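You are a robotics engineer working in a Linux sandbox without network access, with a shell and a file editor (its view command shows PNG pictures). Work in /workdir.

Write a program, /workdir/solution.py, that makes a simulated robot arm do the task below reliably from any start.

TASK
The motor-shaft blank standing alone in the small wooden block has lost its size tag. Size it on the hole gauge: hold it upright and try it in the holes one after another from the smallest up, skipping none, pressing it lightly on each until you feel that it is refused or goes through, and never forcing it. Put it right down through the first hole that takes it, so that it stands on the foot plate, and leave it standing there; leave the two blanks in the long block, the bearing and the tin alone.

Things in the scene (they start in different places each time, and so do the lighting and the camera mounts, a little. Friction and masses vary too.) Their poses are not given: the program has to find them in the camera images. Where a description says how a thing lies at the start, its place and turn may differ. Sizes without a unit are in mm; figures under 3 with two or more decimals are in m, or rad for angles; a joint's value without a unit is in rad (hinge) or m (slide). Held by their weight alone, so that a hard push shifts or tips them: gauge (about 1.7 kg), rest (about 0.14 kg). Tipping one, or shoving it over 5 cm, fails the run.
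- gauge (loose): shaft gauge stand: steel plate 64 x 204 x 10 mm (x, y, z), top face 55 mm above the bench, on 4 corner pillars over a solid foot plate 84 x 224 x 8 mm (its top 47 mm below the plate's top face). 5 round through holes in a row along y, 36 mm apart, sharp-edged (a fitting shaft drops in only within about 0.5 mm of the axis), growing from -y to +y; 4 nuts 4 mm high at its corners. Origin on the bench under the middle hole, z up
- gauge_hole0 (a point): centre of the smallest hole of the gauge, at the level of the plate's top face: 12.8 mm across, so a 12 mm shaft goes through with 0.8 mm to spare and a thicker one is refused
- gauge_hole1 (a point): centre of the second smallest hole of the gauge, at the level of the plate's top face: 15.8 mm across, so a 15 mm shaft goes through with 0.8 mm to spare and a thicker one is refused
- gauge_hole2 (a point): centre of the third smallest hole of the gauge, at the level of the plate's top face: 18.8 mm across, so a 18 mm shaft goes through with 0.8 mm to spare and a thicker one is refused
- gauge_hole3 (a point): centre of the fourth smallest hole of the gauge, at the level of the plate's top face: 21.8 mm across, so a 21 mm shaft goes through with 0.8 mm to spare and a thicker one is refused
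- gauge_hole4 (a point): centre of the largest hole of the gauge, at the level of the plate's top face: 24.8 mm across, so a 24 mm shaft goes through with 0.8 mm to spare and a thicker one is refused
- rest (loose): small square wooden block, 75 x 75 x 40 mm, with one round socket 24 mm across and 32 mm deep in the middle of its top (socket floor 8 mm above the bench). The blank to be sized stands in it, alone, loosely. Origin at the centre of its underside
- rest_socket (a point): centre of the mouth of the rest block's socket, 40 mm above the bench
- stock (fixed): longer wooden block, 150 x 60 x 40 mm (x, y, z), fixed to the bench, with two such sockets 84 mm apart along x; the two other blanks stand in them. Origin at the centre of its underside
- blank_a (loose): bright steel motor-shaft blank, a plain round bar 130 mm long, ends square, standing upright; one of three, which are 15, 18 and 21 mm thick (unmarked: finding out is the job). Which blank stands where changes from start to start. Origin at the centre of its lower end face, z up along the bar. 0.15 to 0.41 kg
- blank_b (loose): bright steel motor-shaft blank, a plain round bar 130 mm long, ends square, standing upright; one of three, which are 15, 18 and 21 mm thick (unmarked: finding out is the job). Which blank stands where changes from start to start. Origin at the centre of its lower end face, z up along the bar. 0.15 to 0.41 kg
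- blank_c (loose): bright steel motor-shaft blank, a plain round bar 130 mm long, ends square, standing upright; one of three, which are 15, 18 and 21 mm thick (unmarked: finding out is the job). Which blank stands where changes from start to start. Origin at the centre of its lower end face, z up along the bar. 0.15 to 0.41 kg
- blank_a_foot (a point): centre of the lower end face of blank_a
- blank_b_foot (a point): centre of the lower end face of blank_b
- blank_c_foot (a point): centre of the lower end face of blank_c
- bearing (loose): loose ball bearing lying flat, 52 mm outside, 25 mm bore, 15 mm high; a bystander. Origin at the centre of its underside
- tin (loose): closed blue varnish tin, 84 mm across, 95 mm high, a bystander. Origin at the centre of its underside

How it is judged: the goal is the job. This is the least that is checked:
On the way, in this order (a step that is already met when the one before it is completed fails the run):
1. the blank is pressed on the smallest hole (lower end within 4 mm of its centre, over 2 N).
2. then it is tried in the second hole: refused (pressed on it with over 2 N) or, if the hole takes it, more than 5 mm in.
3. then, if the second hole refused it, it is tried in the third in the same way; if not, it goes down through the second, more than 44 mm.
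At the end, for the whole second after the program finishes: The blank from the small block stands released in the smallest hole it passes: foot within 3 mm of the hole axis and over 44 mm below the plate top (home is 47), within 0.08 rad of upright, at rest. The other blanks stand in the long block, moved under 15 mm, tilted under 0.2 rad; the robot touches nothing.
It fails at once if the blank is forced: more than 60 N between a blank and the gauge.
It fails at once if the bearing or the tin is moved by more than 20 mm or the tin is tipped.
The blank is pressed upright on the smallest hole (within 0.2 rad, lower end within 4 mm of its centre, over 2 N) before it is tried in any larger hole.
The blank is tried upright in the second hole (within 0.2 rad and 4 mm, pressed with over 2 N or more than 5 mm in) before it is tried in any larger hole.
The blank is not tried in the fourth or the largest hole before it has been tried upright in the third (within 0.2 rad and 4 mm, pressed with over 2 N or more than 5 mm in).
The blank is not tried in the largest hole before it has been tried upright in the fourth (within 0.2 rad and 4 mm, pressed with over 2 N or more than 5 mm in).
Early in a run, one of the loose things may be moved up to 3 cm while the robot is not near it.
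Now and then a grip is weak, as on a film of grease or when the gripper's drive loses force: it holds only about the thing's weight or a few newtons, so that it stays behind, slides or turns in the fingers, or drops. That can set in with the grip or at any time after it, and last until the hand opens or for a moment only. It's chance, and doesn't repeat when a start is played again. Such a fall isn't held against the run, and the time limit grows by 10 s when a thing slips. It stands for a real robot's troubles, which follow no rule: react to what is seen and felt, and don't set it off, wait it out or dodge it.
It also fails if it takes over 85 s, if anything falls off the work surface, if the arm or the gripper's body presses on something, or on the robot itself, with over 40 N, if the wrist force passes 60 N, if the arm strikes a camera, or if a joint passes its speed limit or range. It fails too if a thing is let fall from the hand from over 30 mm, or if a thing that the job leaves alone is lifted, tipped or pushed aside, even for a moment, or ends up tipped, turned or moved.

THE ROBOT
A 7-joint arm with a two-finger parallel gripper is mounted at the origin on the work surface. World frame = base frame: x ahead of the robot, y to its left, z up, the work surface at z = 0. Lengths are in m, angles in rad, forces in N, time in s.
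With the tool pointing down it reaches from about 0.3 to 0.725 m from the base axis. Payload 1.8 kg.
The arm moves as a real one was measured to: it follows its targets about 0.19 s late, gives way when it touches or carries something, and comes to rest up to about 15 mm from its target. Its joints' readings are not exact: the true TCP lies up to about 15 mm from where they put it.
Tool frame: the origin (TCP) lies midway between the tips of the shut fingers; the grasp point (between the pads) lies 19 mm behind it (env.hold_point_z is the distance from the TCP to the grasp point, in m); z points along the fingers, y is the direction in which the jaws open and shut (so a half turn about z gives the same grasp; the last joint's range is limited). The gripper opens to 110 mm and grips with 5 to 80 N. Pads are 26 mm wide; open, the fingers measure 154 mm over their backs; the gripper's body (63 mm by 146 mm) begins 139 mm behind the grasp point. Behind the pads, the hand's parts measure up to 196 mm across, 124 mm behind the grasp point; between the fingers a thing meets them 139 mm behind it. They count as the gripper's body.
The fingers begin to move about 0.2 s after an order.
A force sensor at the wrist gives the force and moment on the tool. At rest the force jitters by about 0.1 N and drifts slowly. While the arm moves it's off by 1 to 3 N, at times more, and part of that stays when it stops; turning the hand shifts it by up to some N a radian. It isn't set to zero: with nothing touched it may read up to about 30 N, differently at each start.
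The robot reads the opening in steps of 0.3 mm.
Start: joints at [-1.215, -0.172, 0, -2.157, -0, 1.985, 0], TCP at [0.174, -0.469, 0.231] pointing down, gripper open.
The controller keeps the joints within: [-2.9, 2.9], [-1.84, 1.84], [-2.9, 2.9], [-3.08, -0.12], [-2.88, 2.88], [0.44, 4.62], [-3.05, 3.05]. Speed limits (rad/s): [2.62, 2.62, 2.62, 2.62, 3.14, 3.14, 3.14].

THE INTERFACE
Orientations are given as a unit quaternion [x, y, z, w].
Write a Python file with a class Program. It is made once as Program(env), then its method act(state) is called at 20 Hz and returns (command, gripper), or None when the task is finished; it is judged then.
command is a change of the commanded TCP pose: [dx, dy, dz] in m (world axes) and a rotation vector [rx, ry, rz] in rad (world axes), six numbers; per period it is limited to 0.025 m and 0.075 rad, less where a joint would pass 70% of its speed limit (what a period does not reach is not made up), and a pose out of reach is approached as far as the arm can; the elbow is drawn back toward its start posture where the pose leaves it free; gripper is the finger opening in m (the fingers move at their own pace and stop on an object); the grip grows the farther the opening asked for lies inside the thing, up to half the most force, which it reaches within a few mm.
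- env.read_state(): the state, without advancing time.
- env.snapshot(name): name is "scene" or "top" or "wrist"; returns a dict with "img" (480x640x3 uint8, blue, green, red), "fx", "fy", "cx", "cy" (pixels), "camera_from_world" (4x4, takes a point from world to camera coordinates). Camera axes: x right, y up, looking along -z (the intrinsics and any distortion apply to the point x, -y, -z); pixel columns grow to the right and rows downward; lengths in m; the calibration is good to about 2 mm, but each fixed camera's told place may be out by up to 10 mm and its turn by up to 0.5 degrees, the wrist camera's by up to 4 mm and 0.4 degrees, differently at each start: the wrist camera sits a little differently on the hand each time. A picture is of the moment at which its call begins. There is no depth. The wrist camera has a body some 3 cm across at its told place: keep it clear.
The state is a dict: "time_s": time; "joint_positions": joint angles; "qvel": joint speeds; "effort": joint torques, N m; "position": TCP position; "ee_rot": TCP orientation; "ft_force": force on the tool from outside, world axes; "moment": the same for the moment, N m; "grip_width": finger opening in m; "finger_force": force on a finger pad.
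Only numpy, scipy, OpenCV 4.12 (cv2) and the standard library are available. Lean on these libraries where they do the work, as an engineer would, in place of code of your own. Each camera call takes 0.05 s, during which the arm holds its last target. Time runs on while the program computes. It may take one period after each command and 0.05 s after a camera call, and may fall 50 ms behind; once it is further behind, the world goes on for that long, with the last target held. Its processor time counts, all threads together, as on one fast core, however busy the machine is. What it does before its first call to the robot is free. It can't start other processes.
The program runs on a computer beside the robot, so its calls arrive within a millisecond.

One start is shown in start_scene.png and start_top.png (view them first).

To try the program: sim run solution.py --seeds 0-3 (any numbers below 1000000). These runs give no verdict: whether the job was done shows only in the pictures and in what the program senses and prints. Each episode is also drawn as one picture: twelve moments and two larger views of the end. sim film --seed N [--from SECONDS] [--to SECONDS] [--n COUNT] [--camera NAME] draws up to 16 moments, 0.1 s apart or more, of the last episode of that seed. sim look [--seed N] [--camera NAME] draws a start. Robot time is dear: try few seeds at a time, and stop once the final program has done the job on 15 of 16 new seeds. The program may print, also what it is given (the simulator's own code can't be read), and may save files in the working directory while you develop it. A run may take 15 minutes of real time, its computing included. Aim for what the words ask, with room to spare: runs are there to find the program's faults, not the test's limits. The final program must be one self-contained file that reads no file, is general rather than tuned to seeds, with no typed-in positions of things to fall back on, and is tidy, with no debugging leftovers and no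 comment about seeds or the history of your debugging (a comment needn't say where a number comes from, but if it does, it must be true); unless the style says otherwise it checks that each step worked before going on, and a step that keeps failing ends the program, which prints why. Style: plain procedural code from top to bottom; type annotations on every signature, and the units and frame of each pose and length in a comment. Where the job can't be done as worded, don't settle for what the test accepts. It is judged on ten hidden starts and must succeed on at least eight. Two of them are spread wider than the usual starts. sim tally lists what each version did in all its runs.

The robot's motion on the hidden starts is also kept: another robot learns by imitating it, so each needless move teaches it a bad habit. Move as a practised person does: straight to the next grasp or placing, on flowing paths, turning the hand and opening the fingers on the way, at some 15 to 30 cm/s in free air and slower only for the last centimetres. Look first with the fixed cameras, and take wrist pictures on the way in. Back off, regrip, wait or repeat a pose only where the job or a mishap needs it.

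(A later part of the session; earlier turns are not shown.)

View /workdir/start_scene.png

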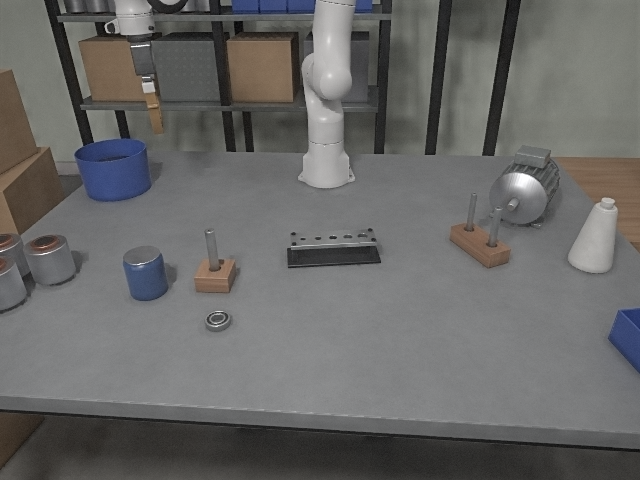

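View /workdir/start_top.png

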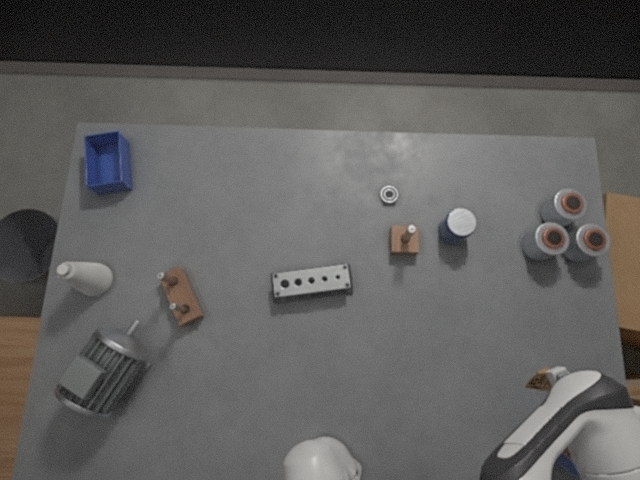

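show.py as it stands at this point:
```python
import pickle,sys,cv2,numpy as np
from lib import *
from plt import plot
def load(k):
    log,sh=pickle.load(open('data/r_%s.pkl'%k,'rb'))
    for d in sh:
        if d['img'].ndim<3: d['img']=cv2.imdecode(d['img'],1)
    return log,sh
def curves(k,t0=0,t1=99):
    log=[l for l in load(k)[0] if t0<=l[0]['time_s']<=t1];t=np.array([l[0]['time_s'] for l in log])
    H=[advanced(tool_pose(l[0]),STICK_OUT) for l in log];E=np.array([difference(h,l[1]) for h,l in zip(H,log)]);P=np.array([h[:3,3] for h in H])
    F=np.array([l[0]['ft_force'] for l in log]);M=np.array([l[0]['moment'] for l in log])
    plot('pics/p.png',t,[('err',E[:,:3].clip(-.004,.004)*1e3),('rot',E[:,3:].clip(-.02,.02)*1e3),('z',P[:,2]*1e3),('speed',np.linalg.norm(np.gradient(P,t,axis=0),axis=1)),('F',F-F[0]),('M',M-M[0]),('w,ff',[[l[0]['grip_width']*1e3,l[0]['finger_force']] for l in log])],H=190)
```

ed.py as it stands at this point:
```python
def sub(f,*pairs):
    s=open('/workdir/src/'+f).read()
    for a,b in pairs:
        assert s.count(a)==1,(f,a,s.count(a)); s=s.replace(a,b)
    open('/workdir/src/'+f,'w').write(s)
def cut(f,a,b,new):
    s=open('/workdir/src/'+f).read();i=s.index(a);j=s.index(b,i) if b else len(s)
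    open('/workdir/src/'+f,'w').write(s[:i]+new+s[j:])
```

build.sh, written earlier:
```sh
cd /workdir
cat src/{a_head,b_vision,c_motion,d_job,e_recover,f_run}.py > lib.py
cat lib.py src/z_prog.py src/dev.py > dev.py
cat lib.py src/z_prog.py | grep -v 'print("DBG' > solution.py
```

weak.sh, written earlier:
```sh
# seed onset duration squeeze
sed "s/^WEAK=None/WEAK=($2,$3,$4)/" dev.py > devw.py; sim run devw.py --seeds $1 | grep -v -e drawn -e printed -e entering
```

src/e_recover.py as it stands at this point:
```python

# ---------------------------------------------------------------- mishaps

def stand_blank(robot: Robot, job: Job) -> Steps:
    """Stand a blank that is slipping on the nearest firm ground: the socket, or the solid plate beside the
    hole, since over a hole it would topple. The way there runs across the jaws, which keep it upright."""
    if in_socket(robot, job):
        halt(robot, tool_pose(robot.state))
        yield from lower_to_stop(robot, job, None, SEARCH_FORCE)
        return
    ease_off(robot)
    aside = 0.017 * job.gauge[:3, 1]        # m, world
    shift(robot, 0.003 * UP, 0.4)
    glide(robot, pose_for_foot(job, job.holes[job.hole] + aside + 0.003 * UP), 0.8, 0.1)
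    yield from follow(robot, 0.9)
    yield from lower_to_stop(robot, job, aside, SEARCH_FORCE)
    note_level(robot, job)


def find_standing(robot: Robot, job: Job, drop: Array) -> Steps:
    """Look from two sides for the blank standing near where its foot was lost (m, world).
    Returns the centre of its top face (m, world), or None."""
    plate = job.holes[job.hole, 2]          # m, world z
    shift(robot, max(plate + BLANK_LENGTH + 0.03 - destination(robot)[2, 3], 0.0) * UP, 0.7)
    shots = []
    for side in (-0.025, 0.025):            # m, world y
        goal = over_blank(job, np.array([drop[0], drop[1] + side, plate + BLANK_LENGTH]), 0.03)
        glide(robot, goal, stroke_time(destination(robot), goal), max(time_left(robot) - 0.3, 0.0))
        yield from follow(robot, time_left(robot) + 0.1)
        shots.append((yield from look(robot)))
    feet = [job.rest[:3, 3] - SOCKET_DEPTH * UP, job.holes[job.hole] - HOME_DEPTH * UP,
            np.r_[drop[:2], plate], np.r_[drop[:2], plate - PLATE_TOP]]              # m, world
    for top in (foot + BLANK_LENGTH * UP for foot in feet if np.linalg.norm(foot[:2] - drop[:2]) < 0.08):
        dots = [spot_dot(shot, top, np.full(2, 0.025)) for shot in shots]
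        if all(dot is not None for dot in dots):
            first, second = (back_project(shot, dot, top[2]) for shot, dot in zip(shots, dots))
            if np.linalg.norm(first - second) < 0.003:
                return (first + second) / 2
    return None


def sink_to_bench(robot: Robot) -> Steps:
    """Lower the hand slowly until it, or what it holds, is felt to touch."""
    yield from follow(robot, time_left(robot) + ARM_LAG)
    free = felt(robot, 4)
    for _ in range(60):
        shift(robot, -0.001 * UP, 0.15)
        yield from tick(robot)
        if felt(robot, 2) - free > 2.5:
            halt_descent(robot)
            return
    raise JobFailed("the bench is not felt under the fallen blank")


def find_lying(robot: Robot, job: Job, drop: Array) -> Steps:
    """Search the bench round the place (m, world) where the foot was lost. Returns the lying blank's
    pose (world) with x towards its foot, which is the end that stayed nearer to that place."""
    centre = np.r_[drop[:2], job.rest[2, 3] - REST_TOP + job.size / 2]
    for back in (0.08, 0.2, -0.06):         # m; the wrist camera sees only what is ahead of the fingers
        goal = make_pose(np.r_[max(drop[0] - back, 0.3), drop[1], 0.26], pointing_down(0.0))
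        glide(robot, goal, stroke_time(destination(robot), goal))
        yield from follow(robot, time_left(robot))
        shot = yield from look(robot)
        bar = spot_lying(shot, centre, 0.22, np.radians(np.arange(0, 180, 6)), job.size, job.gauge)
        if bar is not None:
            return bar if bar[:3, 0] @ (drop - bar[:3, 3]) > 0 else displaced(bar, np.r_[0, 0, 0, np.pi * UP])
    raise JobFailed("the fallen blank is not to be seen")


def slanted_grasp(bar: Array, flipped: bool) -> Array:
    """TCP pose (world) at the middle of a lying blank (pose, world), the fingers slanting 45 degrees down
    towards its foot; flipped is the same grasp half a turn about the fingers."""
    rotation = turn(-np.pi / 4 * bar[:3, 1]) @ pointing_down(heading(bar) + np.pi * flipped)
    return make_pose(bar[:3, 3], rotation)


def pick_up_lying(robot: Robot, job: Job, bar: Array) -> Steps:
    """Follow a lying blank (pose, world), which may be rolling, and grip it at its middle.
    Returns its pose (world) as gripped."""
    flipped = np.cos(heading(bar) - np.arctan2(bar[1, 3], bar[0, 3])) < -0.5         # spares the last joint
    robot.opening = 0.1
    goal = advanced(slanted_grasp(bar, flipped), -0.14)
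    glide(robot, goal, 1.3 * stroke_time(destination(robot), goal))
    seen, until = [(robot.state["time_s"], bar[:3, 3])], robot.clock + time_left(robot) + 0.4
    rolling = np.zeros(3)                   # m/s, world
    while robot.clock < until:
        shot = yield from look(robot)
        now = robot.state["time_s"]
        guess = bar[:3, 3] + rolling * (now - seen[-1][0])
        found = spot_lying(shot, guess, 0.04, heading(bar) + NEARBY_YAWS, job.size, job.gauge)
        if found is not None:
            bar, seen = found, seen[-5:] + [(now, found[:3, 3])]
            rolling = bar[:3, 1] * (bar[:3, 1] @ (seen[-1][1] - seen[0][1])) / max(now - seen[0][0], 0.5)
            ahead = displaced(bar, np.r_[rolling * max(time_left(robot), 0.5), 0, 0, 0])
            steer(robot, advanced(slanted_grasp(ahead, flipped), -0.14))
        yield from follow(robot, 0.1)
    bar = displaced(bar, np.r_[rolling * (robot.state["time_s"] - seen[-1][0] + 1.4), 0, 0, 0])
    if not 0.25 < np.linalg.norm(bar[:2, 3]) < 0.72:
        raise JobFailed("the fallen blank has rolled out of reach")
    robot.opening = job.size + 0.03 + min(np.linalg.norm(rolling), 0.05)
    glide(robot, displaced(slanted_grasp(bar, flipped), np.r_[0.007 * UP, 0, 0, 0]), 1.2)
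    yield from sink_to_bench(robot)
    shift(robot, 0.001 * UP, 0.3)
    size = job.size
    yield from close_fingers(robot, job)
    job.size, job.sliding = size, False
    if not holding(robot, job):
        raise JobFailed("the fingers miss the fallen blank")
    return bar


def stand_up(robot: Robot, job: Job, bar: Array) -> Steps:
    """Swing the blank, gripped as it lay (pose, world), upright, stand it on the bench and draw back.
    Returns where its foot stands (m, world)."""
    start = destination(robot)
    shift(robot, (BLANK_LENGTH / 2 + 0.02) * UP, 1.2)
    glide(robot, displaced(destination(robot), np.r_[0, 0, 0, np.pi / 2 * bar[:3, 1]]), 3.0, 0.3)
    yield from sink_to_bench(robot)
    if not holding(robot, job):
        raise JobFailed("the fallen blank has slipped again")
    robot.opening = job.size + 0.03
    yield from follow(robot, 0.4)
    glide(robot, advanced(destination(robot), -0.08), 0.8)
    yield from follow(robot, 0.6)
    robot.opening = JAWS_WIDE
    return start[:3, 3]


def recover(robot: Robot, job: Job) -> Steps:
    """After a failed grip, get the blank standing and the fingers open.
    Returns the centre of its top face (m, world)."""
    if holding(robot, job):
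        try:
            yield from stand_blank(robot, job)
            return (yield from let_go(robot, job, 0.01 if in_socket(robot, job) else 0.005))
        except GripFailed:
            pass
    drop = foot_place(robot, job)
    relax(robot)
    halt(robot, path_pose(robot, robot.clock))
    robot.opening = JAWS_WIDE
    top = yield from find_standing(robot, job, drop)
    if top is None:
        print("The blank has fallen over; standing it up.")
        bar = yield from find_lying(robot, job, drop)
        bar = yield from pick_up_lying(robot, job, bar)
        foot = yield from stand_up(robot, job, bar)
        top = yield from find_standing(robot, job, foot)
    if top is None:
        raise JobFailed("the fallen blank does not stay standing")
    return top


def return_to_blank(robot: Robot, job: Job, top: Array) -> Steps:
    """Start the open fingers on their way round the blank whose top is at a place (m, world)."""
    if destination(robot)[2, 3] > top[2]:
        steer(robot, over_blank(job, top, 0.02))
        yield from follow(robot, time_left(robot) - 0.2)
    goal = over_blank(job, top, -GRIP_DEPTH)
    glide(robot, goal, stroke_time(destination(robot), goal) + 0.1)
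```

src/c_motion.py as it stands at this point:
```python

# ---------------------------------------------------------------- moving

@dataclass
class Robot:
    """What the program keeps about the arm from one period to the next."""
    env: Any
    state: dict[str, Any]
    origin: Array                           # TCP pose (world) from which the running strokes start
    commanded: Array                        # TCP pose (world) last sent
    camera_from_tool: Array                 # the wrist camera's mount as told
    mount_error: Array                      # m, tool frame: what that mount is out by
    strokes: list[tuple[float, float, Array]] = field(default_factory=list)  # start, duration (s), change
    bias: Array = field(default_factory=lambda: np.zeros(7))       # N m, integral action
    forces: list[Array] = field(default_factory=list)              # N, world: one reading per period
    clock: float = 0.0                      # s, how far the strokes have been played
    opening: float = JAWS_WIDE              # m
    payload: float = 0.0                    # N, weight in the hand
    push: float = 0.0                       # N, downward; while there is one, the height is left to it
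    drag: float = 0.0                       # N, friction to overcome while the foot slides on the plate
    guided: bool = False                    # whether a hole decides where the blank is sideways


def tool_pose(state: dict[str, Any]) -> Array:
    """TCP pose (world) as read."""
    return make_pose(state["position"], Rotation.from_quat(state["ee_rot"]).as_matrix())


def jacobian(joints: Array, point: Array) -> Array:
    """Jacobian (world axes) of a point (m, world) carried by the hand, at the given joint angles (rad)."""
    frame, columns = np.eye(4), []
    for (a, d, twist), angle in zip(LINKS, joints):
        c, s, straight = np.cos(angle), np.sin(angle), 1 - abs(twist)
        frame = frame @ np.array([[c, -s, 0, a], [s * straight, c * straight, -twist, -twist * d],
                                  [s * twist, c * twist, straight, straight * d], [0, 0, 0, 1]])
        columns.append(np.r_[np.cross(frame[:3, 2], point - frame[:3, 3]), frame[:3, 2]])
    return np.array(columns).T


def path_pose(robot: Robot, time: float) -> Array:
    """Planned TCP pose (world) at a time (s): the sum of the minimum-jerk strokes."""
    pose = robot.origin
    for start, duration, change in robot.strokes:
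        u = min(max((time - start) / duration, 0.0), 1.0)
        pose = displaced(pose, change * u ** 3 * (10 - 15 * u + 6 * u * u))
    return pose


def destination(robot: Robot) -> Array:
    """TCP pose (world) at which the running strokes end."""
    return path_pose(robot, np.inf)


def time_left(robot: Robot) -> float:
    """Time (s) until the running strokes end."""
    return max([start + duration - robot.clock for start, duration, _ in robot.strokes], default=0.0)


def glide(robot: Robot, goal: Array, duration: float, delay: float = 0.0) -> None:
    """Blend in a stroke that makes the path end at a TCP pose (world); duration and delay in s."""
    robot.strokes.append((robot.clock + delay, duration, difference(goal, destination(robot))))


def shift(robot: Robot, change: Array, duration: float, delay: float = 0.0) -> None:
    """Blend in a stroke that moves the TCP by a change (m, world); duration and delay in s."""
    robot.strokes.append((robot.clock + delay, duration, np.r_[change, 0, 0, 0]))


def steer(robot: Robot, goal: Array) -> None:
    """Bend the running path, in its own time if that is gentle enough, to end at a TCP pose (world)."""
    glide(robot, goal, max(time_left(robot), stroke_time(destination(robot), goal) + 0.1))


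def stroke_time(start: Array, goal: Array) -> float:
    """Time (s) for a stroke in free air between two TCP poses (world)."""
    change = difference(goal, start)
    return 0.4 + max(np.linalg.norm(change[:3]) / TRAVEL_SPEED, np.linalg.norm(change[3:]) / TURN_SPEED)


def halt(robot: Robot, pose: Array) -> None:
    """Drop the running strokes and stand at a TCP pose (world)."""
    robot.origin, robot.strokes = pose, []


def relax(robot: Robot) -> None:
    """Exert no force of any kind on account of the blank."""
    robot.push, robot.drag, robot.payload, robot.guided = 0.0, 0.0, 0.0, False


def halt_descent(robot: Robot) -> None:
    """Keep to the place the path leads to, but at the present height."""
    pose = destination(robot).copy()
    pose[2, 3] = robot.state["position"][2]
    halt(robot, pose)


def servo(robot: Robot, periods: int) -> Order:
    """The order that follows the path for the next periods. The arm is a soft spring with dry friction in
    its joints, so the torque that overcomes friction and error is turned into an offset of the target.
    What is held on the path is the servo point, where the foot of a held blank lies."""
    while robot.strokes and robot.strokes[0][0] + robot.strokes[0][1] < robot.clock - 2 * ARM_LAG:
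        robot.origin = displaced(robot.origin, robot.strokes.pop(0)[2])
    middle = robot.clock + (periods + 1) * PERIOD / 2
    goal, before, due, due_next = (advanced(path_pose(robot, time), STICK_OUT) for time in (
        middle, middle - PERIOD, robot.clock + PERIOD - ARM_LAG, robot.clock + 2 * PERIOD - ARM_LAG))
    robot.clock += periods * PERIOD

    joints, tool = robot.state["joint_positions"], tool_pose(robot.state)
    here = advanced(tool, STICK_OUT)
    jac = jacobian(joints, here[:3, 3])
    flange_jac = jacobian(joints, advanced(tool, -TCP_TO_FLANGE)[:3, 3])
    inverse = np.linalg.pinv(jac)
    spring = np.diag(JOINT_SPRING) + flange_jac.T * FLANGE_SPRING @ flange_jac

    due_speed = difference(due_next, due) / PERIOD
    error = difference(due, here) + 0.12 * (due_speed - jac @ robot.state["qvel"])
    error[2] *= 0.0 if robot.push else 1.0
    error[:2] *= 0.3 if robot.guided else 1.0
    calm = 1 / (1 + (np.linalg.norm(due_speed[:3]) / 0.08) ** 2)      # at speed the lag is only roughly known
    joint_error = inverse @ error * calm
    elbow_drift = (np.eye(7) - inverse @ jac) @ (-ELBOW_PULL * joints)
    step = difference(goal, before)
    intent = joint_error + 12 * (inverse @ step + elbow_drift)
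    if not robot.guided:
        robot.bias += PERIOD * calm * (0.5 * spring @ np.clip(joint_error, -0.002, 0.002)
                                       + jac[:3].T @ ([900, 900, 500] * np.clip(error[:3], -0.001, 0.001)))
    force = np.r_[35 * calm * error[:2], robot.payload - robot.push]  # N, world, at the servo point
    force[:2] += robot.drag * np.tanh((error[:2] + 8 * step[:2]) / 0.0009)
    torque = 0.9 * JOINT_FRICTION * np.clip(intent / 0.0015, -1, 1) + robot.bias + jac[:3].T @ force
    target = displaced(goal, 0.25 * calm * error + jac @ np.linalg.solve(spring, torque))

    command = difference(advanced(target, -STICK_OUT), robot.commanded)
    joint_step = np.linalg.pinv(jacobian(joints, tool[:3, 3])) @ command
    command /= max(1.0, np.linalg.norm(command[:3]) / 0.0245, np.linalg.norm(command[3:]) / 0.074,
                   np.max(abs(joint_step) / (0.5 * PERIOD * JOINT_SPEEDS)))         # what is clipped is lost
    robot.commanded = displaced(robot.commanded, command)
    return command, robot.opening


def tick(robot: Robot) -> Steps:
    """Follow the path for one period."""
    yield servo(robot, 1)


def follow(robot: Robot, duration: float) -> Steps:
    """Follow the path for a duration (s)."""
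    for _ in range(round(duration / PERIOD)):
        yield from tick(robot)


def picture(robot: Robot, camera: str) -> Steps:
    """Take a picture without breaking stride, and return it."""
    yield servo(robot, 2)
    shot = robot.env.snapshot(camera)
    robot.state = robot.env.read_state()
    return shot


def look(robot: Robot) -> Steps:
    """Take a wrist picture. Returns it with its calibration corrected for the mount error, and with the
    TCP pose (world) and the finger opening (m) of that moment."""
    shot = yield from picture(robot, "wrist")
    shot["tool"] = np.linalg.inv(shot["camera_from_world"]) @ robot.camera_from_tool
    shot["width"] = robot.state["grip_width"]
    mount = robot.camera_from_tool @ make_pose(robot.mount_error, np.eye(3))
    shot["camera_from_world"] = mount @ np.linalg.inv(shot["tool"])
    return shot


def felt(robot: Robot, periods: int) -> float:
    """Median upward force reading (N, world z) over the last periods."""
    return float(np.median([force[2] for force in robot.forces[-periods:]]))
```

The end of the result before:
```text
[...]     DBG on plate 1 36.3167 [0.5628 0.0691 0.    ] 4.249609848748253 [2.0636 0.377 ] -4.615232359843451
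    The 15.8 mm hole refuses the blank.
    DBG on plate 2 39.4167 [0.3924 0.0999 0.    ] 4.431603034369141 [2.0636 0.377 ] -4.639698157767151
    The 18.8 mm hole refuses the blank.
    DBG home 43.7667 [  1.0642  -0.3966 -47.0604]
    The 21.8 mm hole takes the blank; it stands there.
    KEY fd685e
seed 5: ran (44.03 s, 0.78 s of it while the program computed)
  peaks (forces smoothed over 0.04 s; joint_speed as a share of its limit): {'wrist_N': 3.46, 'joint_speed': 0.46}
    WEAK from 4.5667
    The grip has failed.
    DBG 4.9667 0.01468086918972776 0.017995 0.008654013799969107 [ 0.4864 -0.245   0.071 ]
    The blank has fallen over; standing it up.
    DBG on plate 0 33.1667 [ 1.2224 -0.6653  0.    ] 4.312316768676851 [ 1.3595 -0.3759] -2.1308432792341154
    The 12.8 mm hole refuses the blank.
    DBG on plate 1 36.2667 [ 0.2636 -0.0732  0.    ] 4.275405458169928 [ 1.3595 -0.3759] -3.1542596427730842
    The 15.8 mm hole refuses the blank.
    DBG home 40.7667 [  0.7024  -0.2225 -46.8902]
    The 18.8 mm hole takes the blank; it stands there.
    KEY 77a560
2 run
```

```bash
cd /workdir; bash weak.sh 2,8 1.45 99 0.00003 | grep -v -e 'on plate' -e refuses | awk '/lying/{n++; if(n%6!=1)next}1'; bash weak.sh 7,10 1.9 99 0.00003 | grep -v -e 'on plate' -e refuses| awk '/lying/{n++; if(n%6!=1)next}1'
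```

```text
seed 2: ran (24.55 s, 0.65 s of it while the program computed)
  peaks (forces smoothed over 0.04 s; joint_speed as a share of its limit): {'wrist_N': 4.88, 'joint_speed': 0.47}
    WEAK from 5.3667
    The grip has failed.
    DBG 5.8667 0.06482402042040698 0.021044999999999998 0.0 [ 0.5675 -0.065   0.0245]
    The blank has fallen over; standing it up.
    DBG lying 0.67 [ 0.7075 -0.0125] 1.47
    DBG lying 0.66 [ 0.7075 -0.01  ] -1.62
    DBG lying 0.66 [ 0.7071 -0.0075] -1.62
    DBG lying 0.59 [ 0.7047 -0.0201] -1.68
    Stopped: the bench is not felt under the fallen blank.
    KEY c3f336
seed 8: ran (28.76 s, 0.76 s of it while the program computed)
  peaks (forces smoothed over 0.04 s; joint_speed as a share of its limit): {'wrist_N': 3.65, 'joint_speed': 0.56}
    WEAK from 5.475
    The grip has failed.
    DBG 6.025 0.007977578535720986 0.014945 0.0 [0.5437 0.0246 0.0759]
    The blank has fallen over; standing it up.
    DBG lying 0.65 [ 0.5737 -0.0954] 1.99
    DBG lying 0.7 [ 0.574  -0.1003] 1.99
    DBG lying 0.54 [ 0.5707 -0.0881] 1.99
    Stopped: the fallen blank does not stay standing.
    KEY c5160e
2 run
seed 7: ran (28.81 s, 0.71 s of it while the program computed)
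  peaks (forces smoothed over 0.04 s; joint_speed as a share of its limit): {'wrist_N': 2.96, 'joint_speed': 0.47}
    WEAK from 5.8667
    The grip has failed.
    DBG 6.3667 0.03153765472339328 0.014945 0.0 [0.4859 0.0721 0.0543]
    The blank has fallen over; standing it up.
    DBG lying 0.68 [ 0.4559 -0.0904] 1.57
    DBG lying 0.72 [ 0.4559 -0.0904] 1.57
    DBG lying 0.8 [ 0.4497 -0.0896] 1.57
    DBG lying 0.77 [ 0.4437 -0.0971] 1.57
    Stopped: the fallen blank does not stay standing.
    KEY 11315c
seed 10: ran (23.47 s, 0.68 s of it while the program computed)
  peaks (forces smoothed over 0.04 s; joint_speed as a share of its limit): {'wrist_N': 3.45, 'joint_speed': 0.2}
    WEAK from 5.2083
    The grip has failed.
    DBG 6.4583 0.040522429993962765 0.017995 0.05420630390290171 [ 0.6163 -0.007   0.0602]
    DBG home 20.3083 [  1.0235  -0.7485 -46.8759]
    The 18.8 mm hole takes the blank; it stands there.
    KEY 6176c3
2 run
```

```bash
cd /workdir; sim film --seed 8 --from 5.6 --to 6.7 --n 12;sim film --seed 7 --from 6.0 --to 7.1 --n 12;  sim film --seed 8 --from 16 --to 24 --n 16 --camera wrist; python3 -c "
from show import *
for k in('c5160e','c3f336'):
  log=load(k)[0]
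  for l in log[::8]:
    if 12<l[0]['time_s']<24:print(l[0]['time_s'],l[0]['position'].round(3),l[0]['joint_positions'].round(2),l[0]['ft_force'].round(1),round(l[0]['grip_width'],4),(difference(advanced(tool_pose(l[0]),.085),l[1])*1e3).round())
"
```

```bash
cd /workdir; python3 -c "
import cv2,numpy as np
cv2.imwrite('pics/w.png',np.vstack([cv2.imread('pics/part_%s.png'%n) for n in('5_8','6_7','7_8')]))"
```

View /workdir/pics/w.png

```text
picture: /workdir/pics/part_5_8.png
picture: /workdir/pics/part_6_7.png
picture: /workdir/pics/part_7_8.png
12.025 [ 0.595 -0.164  0.119] [-0.59  1.17  0.24 -0.53  0.25  1.11  0.71] [ 0.4 -1.   2.9] 0.1 [-18.  11.   3. -35. -49.  46.]
12.575 [ 0.597 -0.16   0.116] [-0.6   1.19  0.3  -0.51  0.21  1.11  0.73] [ 0.4 -0.2  3. ] 0.1 [-17.  17.  -1. -39. -47.  40.]
12.975 [ 0.597 -0.159  0.115] [-0.6   1.19  0.32 -0.51  0.19  1.11  0.73] [ 0.7 -0.1  3.4] 0.0503 [-16.  11.   5. -37. -49.   1.]
13.375 [ 0.602 -0.153  0.103] [-0.61  1.16  0.32 -0.59  0.19  1.18  0.72] [ 0.2 -0.2  3.1] 0.0467 [ 11. -29.  40. -39. -51.  -1.]
13.775 [ 0.599 -0.143  0.093] [-0.62  1.07  0.32 -0.79  0.19  1.28  0.7 ] [0.7 0.4 3.8] 0.0467 [ 26. -56.  66. -45. -57.  12.]
14.175 [ 0.587 -0.11   0.061] [-0.62  0.96  0.31 -1.07  0.22  1.44  0.66] [ 0.3 -0.1  3.9] 0.0467 [ 13. -25.  37. -33. -54.  28.]
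14.575 [ 0.56  -0.065  0.007] [-0.6   0.9   0.3  -1.33  0.24  1.62  0.64] [-0.2  1.8  1.8] 0.0467 [-16.  21.  -8. -27. -22.  38.]
14.975 [ 0.56  -0.071  0.007] [-0.6   0.89  0.28 -1.34  0.25  1.63  0.63] [ 0.5 -0.   3.7] 0.0467 [-15.  14.  -1. -33. -30.  27.]
15.375 [ 0.56  -0.072  0.007] [-0.59  0.89  0.27 -1.34  0.26  1.63  0.63] [-0.1  0.1  4. ] 0.0424 [-14.  14.  -2. -34. -32.  23.]
15.775 [ 0.561 -0.073  0.007] [-0.58  0.89  0.26 -1.34  0.27  1.63  0.62] [ 0.6 -0.2  3.3] 0.0134 [-14.  13.  -3. -36. -32.  22.]
16.175 [ 0.561 -0.073  0.007] [-0.58  0.88  0.25 -1.34  0.27  1.63  0.62] [0.3 0.4 1.8] 0.0113 [-14.  12.  -4. -37. -33.  21.]
16.575 [ 0.565 -0.076  0.032] [-0.58  0.82  0.25 -1.37  0.28  1.63  0.62] [-0.4 -1.4  0.8] 0.0113 [ -8.   8. -15. -46. -54.  20.]
16.975 [ 0.568 -0.073  0.081] [-0.55  0.66  0.23 -1.48  0.28  1.67  0.63] [ 0.7 -0.1  2.5] 0.0113 [ -6.  12.  -8. -33. -59.  36.]
17.375 [ 0.574 -0.074  0.088] [-0.46  0.45  0.21 -1.72  0.2   1.9   0.7 ] [0.9 0.2 2.3] 0.0113 [ -0.  12.  -5. -21. -34.  40.]
17.775 [ 0.572 -0.072  0.09 ] [-0.32  0.22  0.19 -2.05 -0.04  2.25  0.95] [1.2 0.9 3.5] 0.0113 [ -4.  14.  -2. -31.  -5.  45.]
18.175 [ 0.564 -0.072  0.093] [-0.17  0.08  0.19 -2.3  -0.57  2.46  1.5 ] [0.3 1.4 4.7] 0.0113 [-11.  14.   2. -43.   9.  41.]
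18.575 [ 0.558 -0.068  0.092] [-0.06  0.07  0.19 -2.39 -1.03  2.41  1.99] [-0.4  1.3  4. ] 0.0113 [-17.  19.   0. -23.  18.  39.]
18.975 [ 0.56  -0.067  0.091] [ 0.02  0.12  0.18 -2.39 -1.2   2.31  2.2 ] [-0.6  1.8  3.8] 0.0113 [-15.  21.  -1. -20.  19.  32.]
19.375 [ 0.561 -0.069  0.09 ] [ 0.06  0.13  0.16 -2.39 -1.23  2.3   2.23] [0.2 1.4 4.2] 0.0113 [-13.  19.  -1. -19.  17.  32.]
19.775 [ 0.562 -0.07   0.09 ] [ 0.09  0.13  0.12 -2.39 -1.24  2.3   2.24] [-0.5  1.4  4.2] 0.0113 [-12.  18.   3. -24.  12.  31.]
20.175 [ 0.562 -0.071  0.081] [ 0.11  0.15  0.09 -2.38 -1.25  2.31  2.26] [-0.5  1.5  4. ] 0.0113 [-13.  16.   2. -27.  13.  29.]
20.575 [ 0.562 -0.072  0.073] [ 0.14  0.17  0.07 -2.38 -1.26  2.31  2.28] [-0.1  1.5  3.8] 0.0113 [-12.  15.   2. -27.  13.  29.]
20.975 [ 0.563 -0.073  0.065] [ 0.16  0.19  0.04 -2.37 -1.28  2.32  2.3 ] [-0.6  1.1  4.3] 0.0113 [-12.  15.   2. -28.  13.  29.]
21.375 [ 0.563 -0.074  0.057] [ 0.18  0.21  0.02 -2.37 -1.29  2.33  2.32] [-0.4  1.7  3.7] 0.0113 [-11.  14.   2. -28.  13.  28.]
21.775 [ 0.565 -0.074  0.05 ] [ 0.19  0.23  0.   -2.36 -1.3   2.34  2.34] [-0.1  1.3  4.7] 0.0113 [-10.  13.   3. -30.  12.  29.]
22.175 [ 0.567 -0.076  0.05 ] [ 0.21  0.24 -0.01 -2.36 -1.31  2.34  2.34] [-0.7  1.   5.6] 0.0351 [ -7.  11.   2. -33.   8.  30.]
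22.575 [ 0.568 -0.075  0.053] [ 0.22  0.23 -0.02 -2.36 -1.3   2.34  2.34] [0.3 0.9 4.8] 0.0451 [ -5.   9.   2. -35.   7.  30.]
22.975 [ 0.554 -0.033  0.094] [ 0.3   0.13  0.01 -2.38 -1.18  2.24  2.27] [-0.1  2.9  4.9] 0.0451 [  1.  12.  -0. -46.   5.  34.]
23.375 [ 0.544 -0.025  0.151] [ 0.33  0.    0.03 -2.39 -1.07  2.15  2.15] [-1.1  0.4  3.9] 0.065 [ -5.  10.  -6. -52.  11.  26.]
23.775 [ 0.547 -0.026  0.227] [ 0.33 -0.15  0.02 -2.37 -0.98  2.09  1.96] [0.2 2.  7.1] 0.065 [ -2.  11.  16. -47.  -9.  28.]
12.4667 [0.703 0.073 0.115] [ 0.39  0.93  0.05 -1.   -0.71  1.54  2.09] [ 0.1 -2.9 -7.4] 0.1 [-3. -6.  1. 13. 20. 35.]
13.0167 [0.713 0.075 0.113] [ 0.44  1.13 -0.04 -0.66 -0.65  1.41  2.06] [ 0.4 -2.4 -6.8] 0.1 [ 2. -3.  2.  9.  7. 34.]
13.5167 [0.713 0.08  0.11 ] [ 0.45  1.08 -0.05 -0.76 -0.64  1.46  2.06] [-0.9 -1.9 -7.2] 0.1 [ 2.  1. -1.  4. 13. 28.]
13.9167 [0.717 0.071 0.097] [ 0.47  1.05 -0.1  -0.85 -0.61  1.54  2.07] [-0.  -1.  -6.4] 0.0528 [ 7.  6.  1.  7.  4. 38.]
14.3167 [0.718 0.013 0.045] [ 0.43  1.   -0.16 -1.08 -0.6   1.73  2.11] [ 0.8 -1.4 -8.4] 0.0525 [10.  4.  2.  5.  7. 39.]
14.7167 [ 0.713 -0.018  0.018] [ 0.41  0.99 -0.19 -1.18 -0.6   1.83  2.12] [-0.3 -1.5 -6.1] 0.0525 [ 5. -0. -0.  1. 12. 37.]
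15.1167 [ 0.711 -0.018  0.018] [ 0.42  0.98 -0.2  -1.18 -0.59  1.83  2.13] [-0.7 -1.5 -6.4] 0.0525 [ 4.  0.  2.  4.  8. 28.]
15.5167 [ 0.711 -0.018  0.017] [ 0.43  0.99 -0.22 -1.19 -0.58  1.84  2.13] [-0.2 -0.8 -2.6] 0.0525 [ 4. -0. -0.  0.  5. 28.]
15.9167 [ 0.709 -0.019  0.018] [ 0.44  0.99 -0.23 -1.19 -0.56  1.83  2.12] [-0.5 -1.2 -6.1] 0.0274 [ 1. -1. -0.  0.  8. 22.]
16.3167 [ 0.708 -0.018  0.018] [ 0.44  0.99 -0.24 -1.19 -0.55  1.83  2.12] [ 0.1 -2.3 -7.4] 0.0177 [-0. -0.  0.  3.  9. 17.]
16.7167 [ 0.705 -0.017  0.023] [ 0.45  0.97 -0.25 -1.2  -0.54  1.83  2.11] [ -1.3  -2.4 -11.9] 0.0177 [ -4.   1. -13.   7.  16.  19.]
17.1167 [ 0.71  -0.015  0.071] [ 0.45  0.87 -0.26 -1.24 -0.5   1.82  2.04] [ -0.4  -0.1 -11. ] 0.0177 [  3.   4. -15.   8.   8.  27.]
17.5167 [ 0.709 -0.018  0.095] [ 0.37  0.74 -0.24 -1.33 -0.39  1.89  1.94] [ -0.2  -1.4 -10.6] 0.0177 [  1.  -2.  -7. -11.  10.  19.]
17.9167 [ 0.708 -0.021  0.093] [ 0.17  0.62 -0.15 -1.44 -0.14  2.02  1.72] [ -0.4  -2.7 -10.7] 0.0177 [ -2.  -5. -10. -19.  13.  17.]
18.3167 [ 0.704 -0.023  0.096] [-0.09  0.58 -0.02 -1.49  0.2   2.05  1.41] [  1.   -2.4 -10.6] 0.0177 [ -5.  -7.  -7. -24.   2.  14.]
18.7167 [ 0.7   -0.021  0.097] [-0.32  0.64  0.1  -1.45  0.47  1.95  1.17] [ -0.1  -2.3 -11.6] 0.0177 [ -9.  -6.  -7. -28.  -5.   9.]
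19.1167 [ 0.703 -0.02   0.097] [-0.45  0.75  0.18 -1.36  0.59  1.85  1.06] [ -0.3  -3.  -11.6] 0.0177 [ -5.  -3.  -7. -16. -14.   3.]
19.5167 [ 0.706 -0.02   0.098] [-0.49  0.8   0.21 -1.31  0.61  1.81  1.05] [ -0.3  -2.8 -12. ] 0.0177 [ -2.  -3.  -5. -11. -12.  -0.]
19.9167 [ 0.708 -0.017  0.1  ] [-0.5   0.8   0.23 -1.3   0.61  1.81  1.05] [ -0.6  -2.3 -11.7] 0.0177 [  0.   1.  -1.  -1. -17.   0.]
20.3167 [ 0.709 -0.016  0.093] [-0.51  0.82  0.23 -1.3   0.61  1.82  1.05] [ -0.4  -2.5 -11.6] 0.0177 [  1.   1.  -0.   5. -14.  -6.]
20.7167 [ 0.708 -0.017  0.085] [-0.52  0.83  0.24 -1.3   0.6   1.83  1.05] [ -0.2  -2.1 -11.9] 0.0177 [  1.   1.  -0.   5. -11.  -8.]
21.1167 [ 0.708 -0.018  0.077] [-0.52  0.84  0.25 -1.3   0.59  1.84  1.05] [ -0.5  -2.1 -11.5] 0.0177 [ 0.  0. -0.  4. -8. -9.]
21.5167 [ 0.708 -0.018  0.069] [-0.53  0.85  0.26 -1.3   0.59  1.85  1.05] [ -0.2  -2.4 -11.8] 0.0177 [  0.   0.  -0.   4.  -5. -11.]
21.9167 [ 0.708 -0.018  0.061] [-0.53  0.87  0.27 -1.3   0.58  1.86  1.05] [ -0.1  -3.  -11.3] 0.0177 [ -0.   0.  -1.   3.  -4. -11.]
22.3167 [ 0.708 -0.018  0.053] [-0.53  0.88  0.27 -1.3   0.57  1.87  1.04] [ -0.4  -2.4 -11.5] 0.0177 [ -0.   0.  -1.   3.  -4. -12.]
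```

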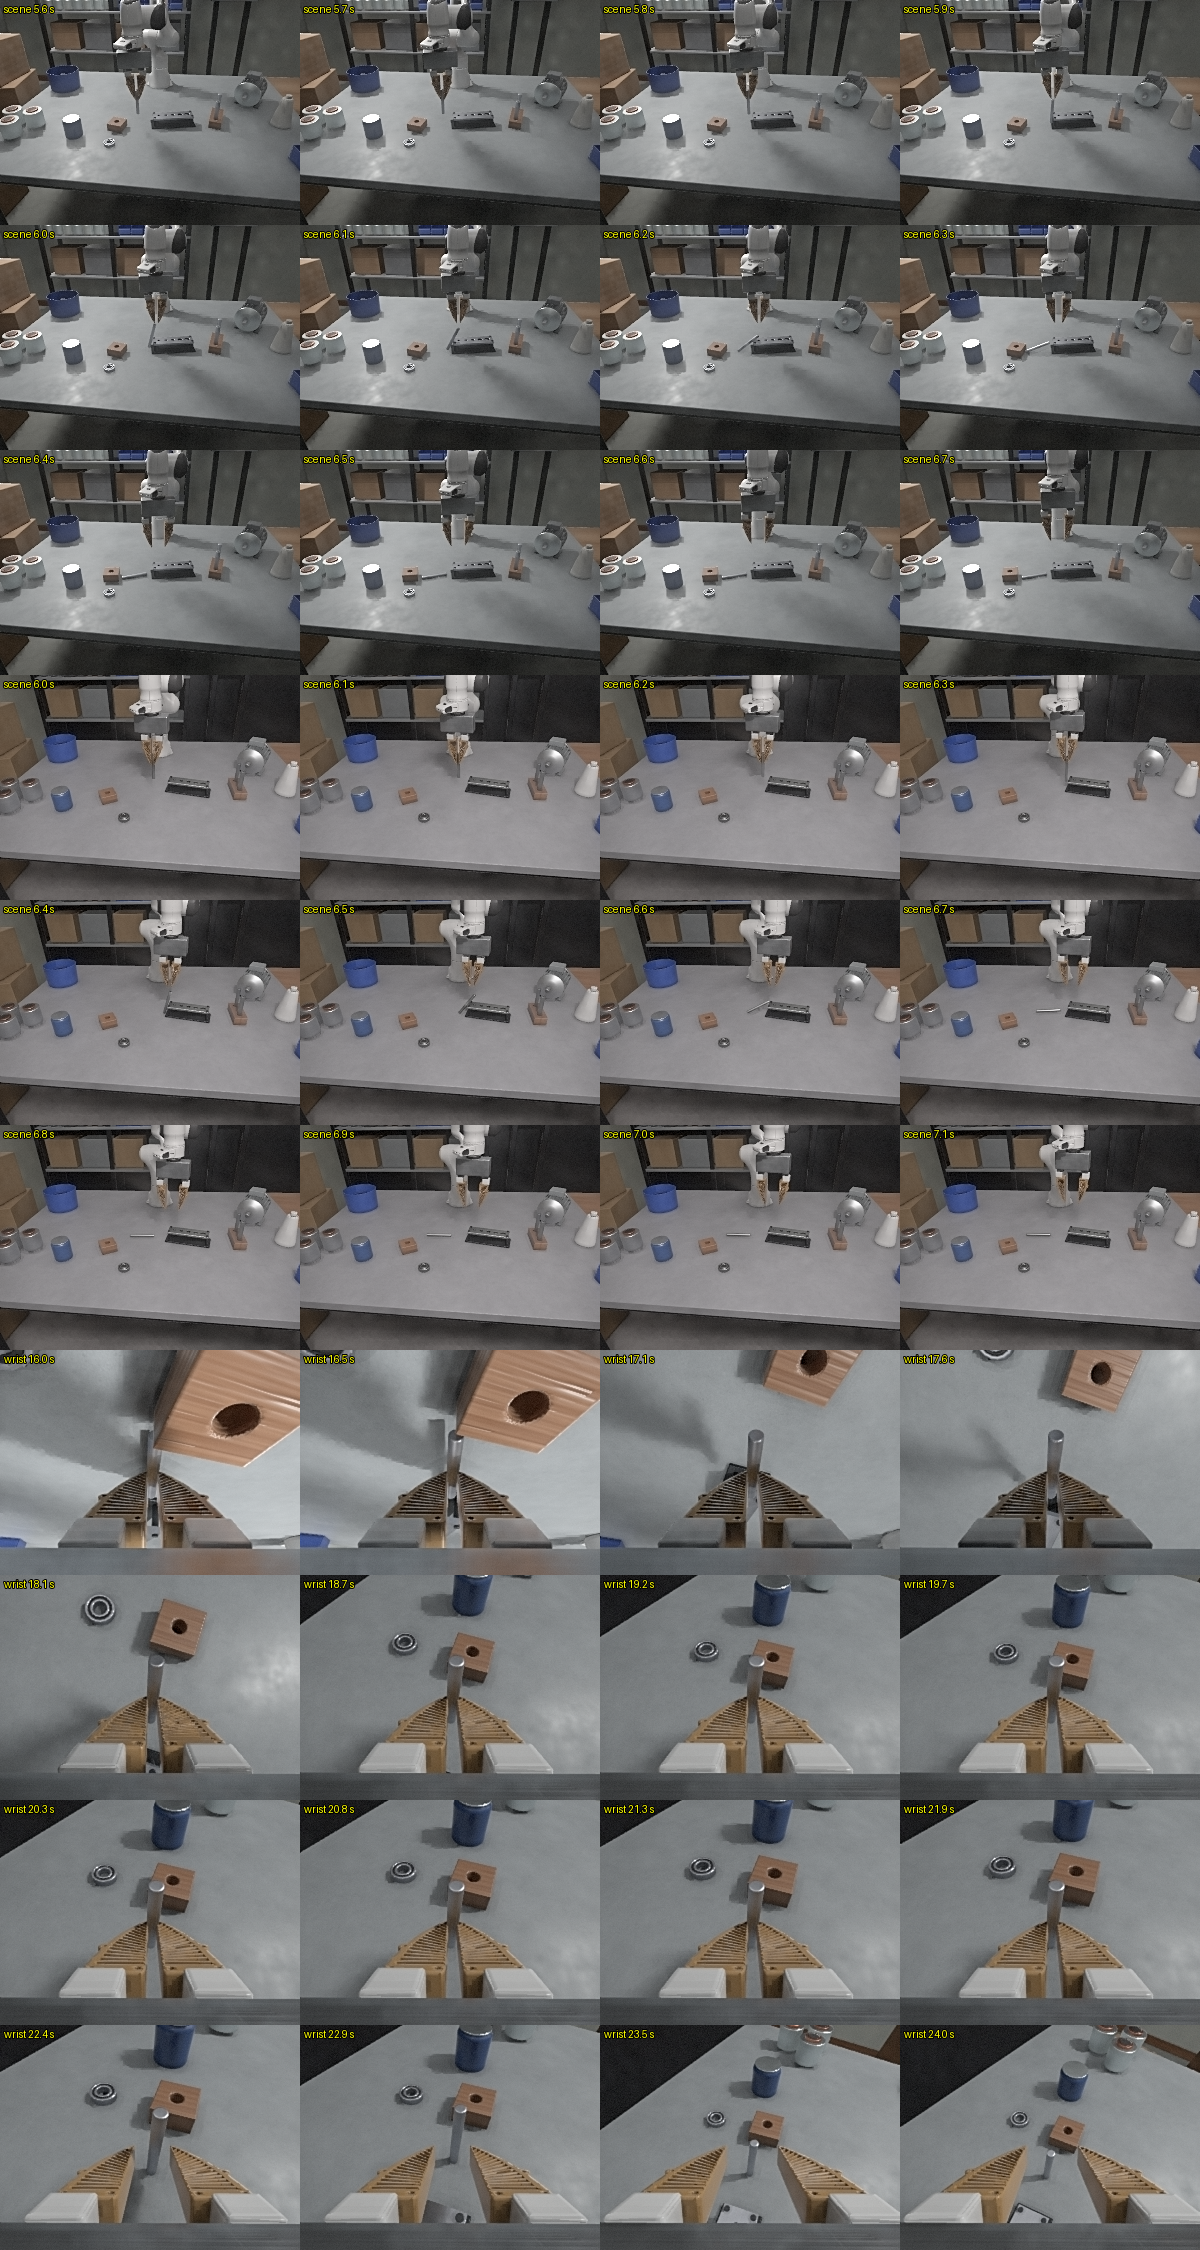

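```bash
cd /workdir; python3 - <<'E'
from ed import *
sub('e_recover.py',("range(60)","range(90)"),('''with x towards its foot, which is the end that stayed nearer to that place."""''','''with x towards its foot: a blank lost on the way falls with its top towards the gauge."""'''),
("            return bar if bar[:3, 0] @ (drop - bar[:3, 3]) > 0 else displaced(bar, np.r_[0, 0, 0, np.pi * UP])","            backwards = bar[:3, 0] @ (job.rest[:3, 3] - job.holes[0]) > 0\n            return bar if backwards else displaced(bar, np.r_[0, 0, 0, np.pi * UP])"),
("does not stay standing","is not seen standing the right way up"))
sub('c_motion.py',('''        robot.bias += PERIOD * calm * (0.5 * spring @ np.clip(joint_error, -0.002, 0.002)
''','''        gross = joint_error - np.clip(joint_error, -0.015, 0.015)    # rad, as after a pose out of reach
        robot.bias += PERIOD * calm * (spring @ (0.5 * np.clip(joint_error, -0.002, 0.002) + gross)
'''))
E
bash build.sh; bash weak.sh 2,8 1.45 99 0.00003 | grep -v -e 'on plate' -e refuses | awk '/lying/{n++; if(n%6!=1)next}1'; bash weak.sh 7 1.9 99 0.00003 | grep -v -e 'on plate' -e refuses| awk '/lying/{n++; if(n%6!=1)next}1'
```

```text
seed 2: ran (46.26 s, 0.71 s of it while the program computed)
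  peaks (forces smoothed over 0.04 s; joint_speed as a share of its limit): {'wrist_N': 6.53, 'joint_speed': 0.47}
    WEAK from 5.3667
    The grip has failed.
    DBG 5.8667 0.0651468707765389 0.021044999999999998 0.0 [ 0.5677 -0.0649  0.0242]
    The blank has fallen over; standing it up.
    DBG lying 0.66 [ 0.6977 -0.0124] 1.47
    DBG lying 0.68 [ 0.6983 -0.0125] -1.62
    DBG lying 0.65 [ 0.6982 -0.0075] -1.57
    DBG lying 0.56 [ 0.6961 -0.0174] -1.62
    DBG home 43.0667 [  1.5404  -0.6355 -46.8859]
    The 21.8 mm hole takes the blank; it stands there.
    KEY c3f336
seed 8: ran (21.52 s, 0.68 s of it while the program computed)
  peaks (forces smoothed over 0.04 s; joint_speed as a share of its limit): {'wrist_N': 4.21, 'joint_speed': 0.17}
    WEAK from 5.4667
    The grip has failed.
    DBG 7.8167 0.03709007446980307 0.014945 0.8381442166864872 [0.5359 0.0329 0.0616]
    DBG home 18.3667 [  0.9915  -0.3368 -46.982 ]
    The 15.8 mm hole takes the blank; it stands there.
    KEY c5160e
2 run
seed 7: stopped at 13.05 s: the arm or the gripper's body pressed on something with over 40 N (13.05 s, 0.07 s of it while the program computed)
  peaks (forces smoothed over 0.04 s; joint_speed as a share of its limit): {'wrist_N': 4.22, 'joint_speed': 0.59}
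    WEAK from 5.825
    The grip has failed.
    DBG 6.225 0.01160973886639581 0.014945 0.018805559375323355 [0.4942 0.0476 0.074 ]
    The blank has fallen over; standing it up.
    DBG lying 0.43 [ 0.3917 -0.1249] 2.51
    DBG lying 0.44 [ 0.3488 -0.0903] -0.58
    DBG lying 0.8 [ 0.3489 -0.0861] -0.52
1 run
```

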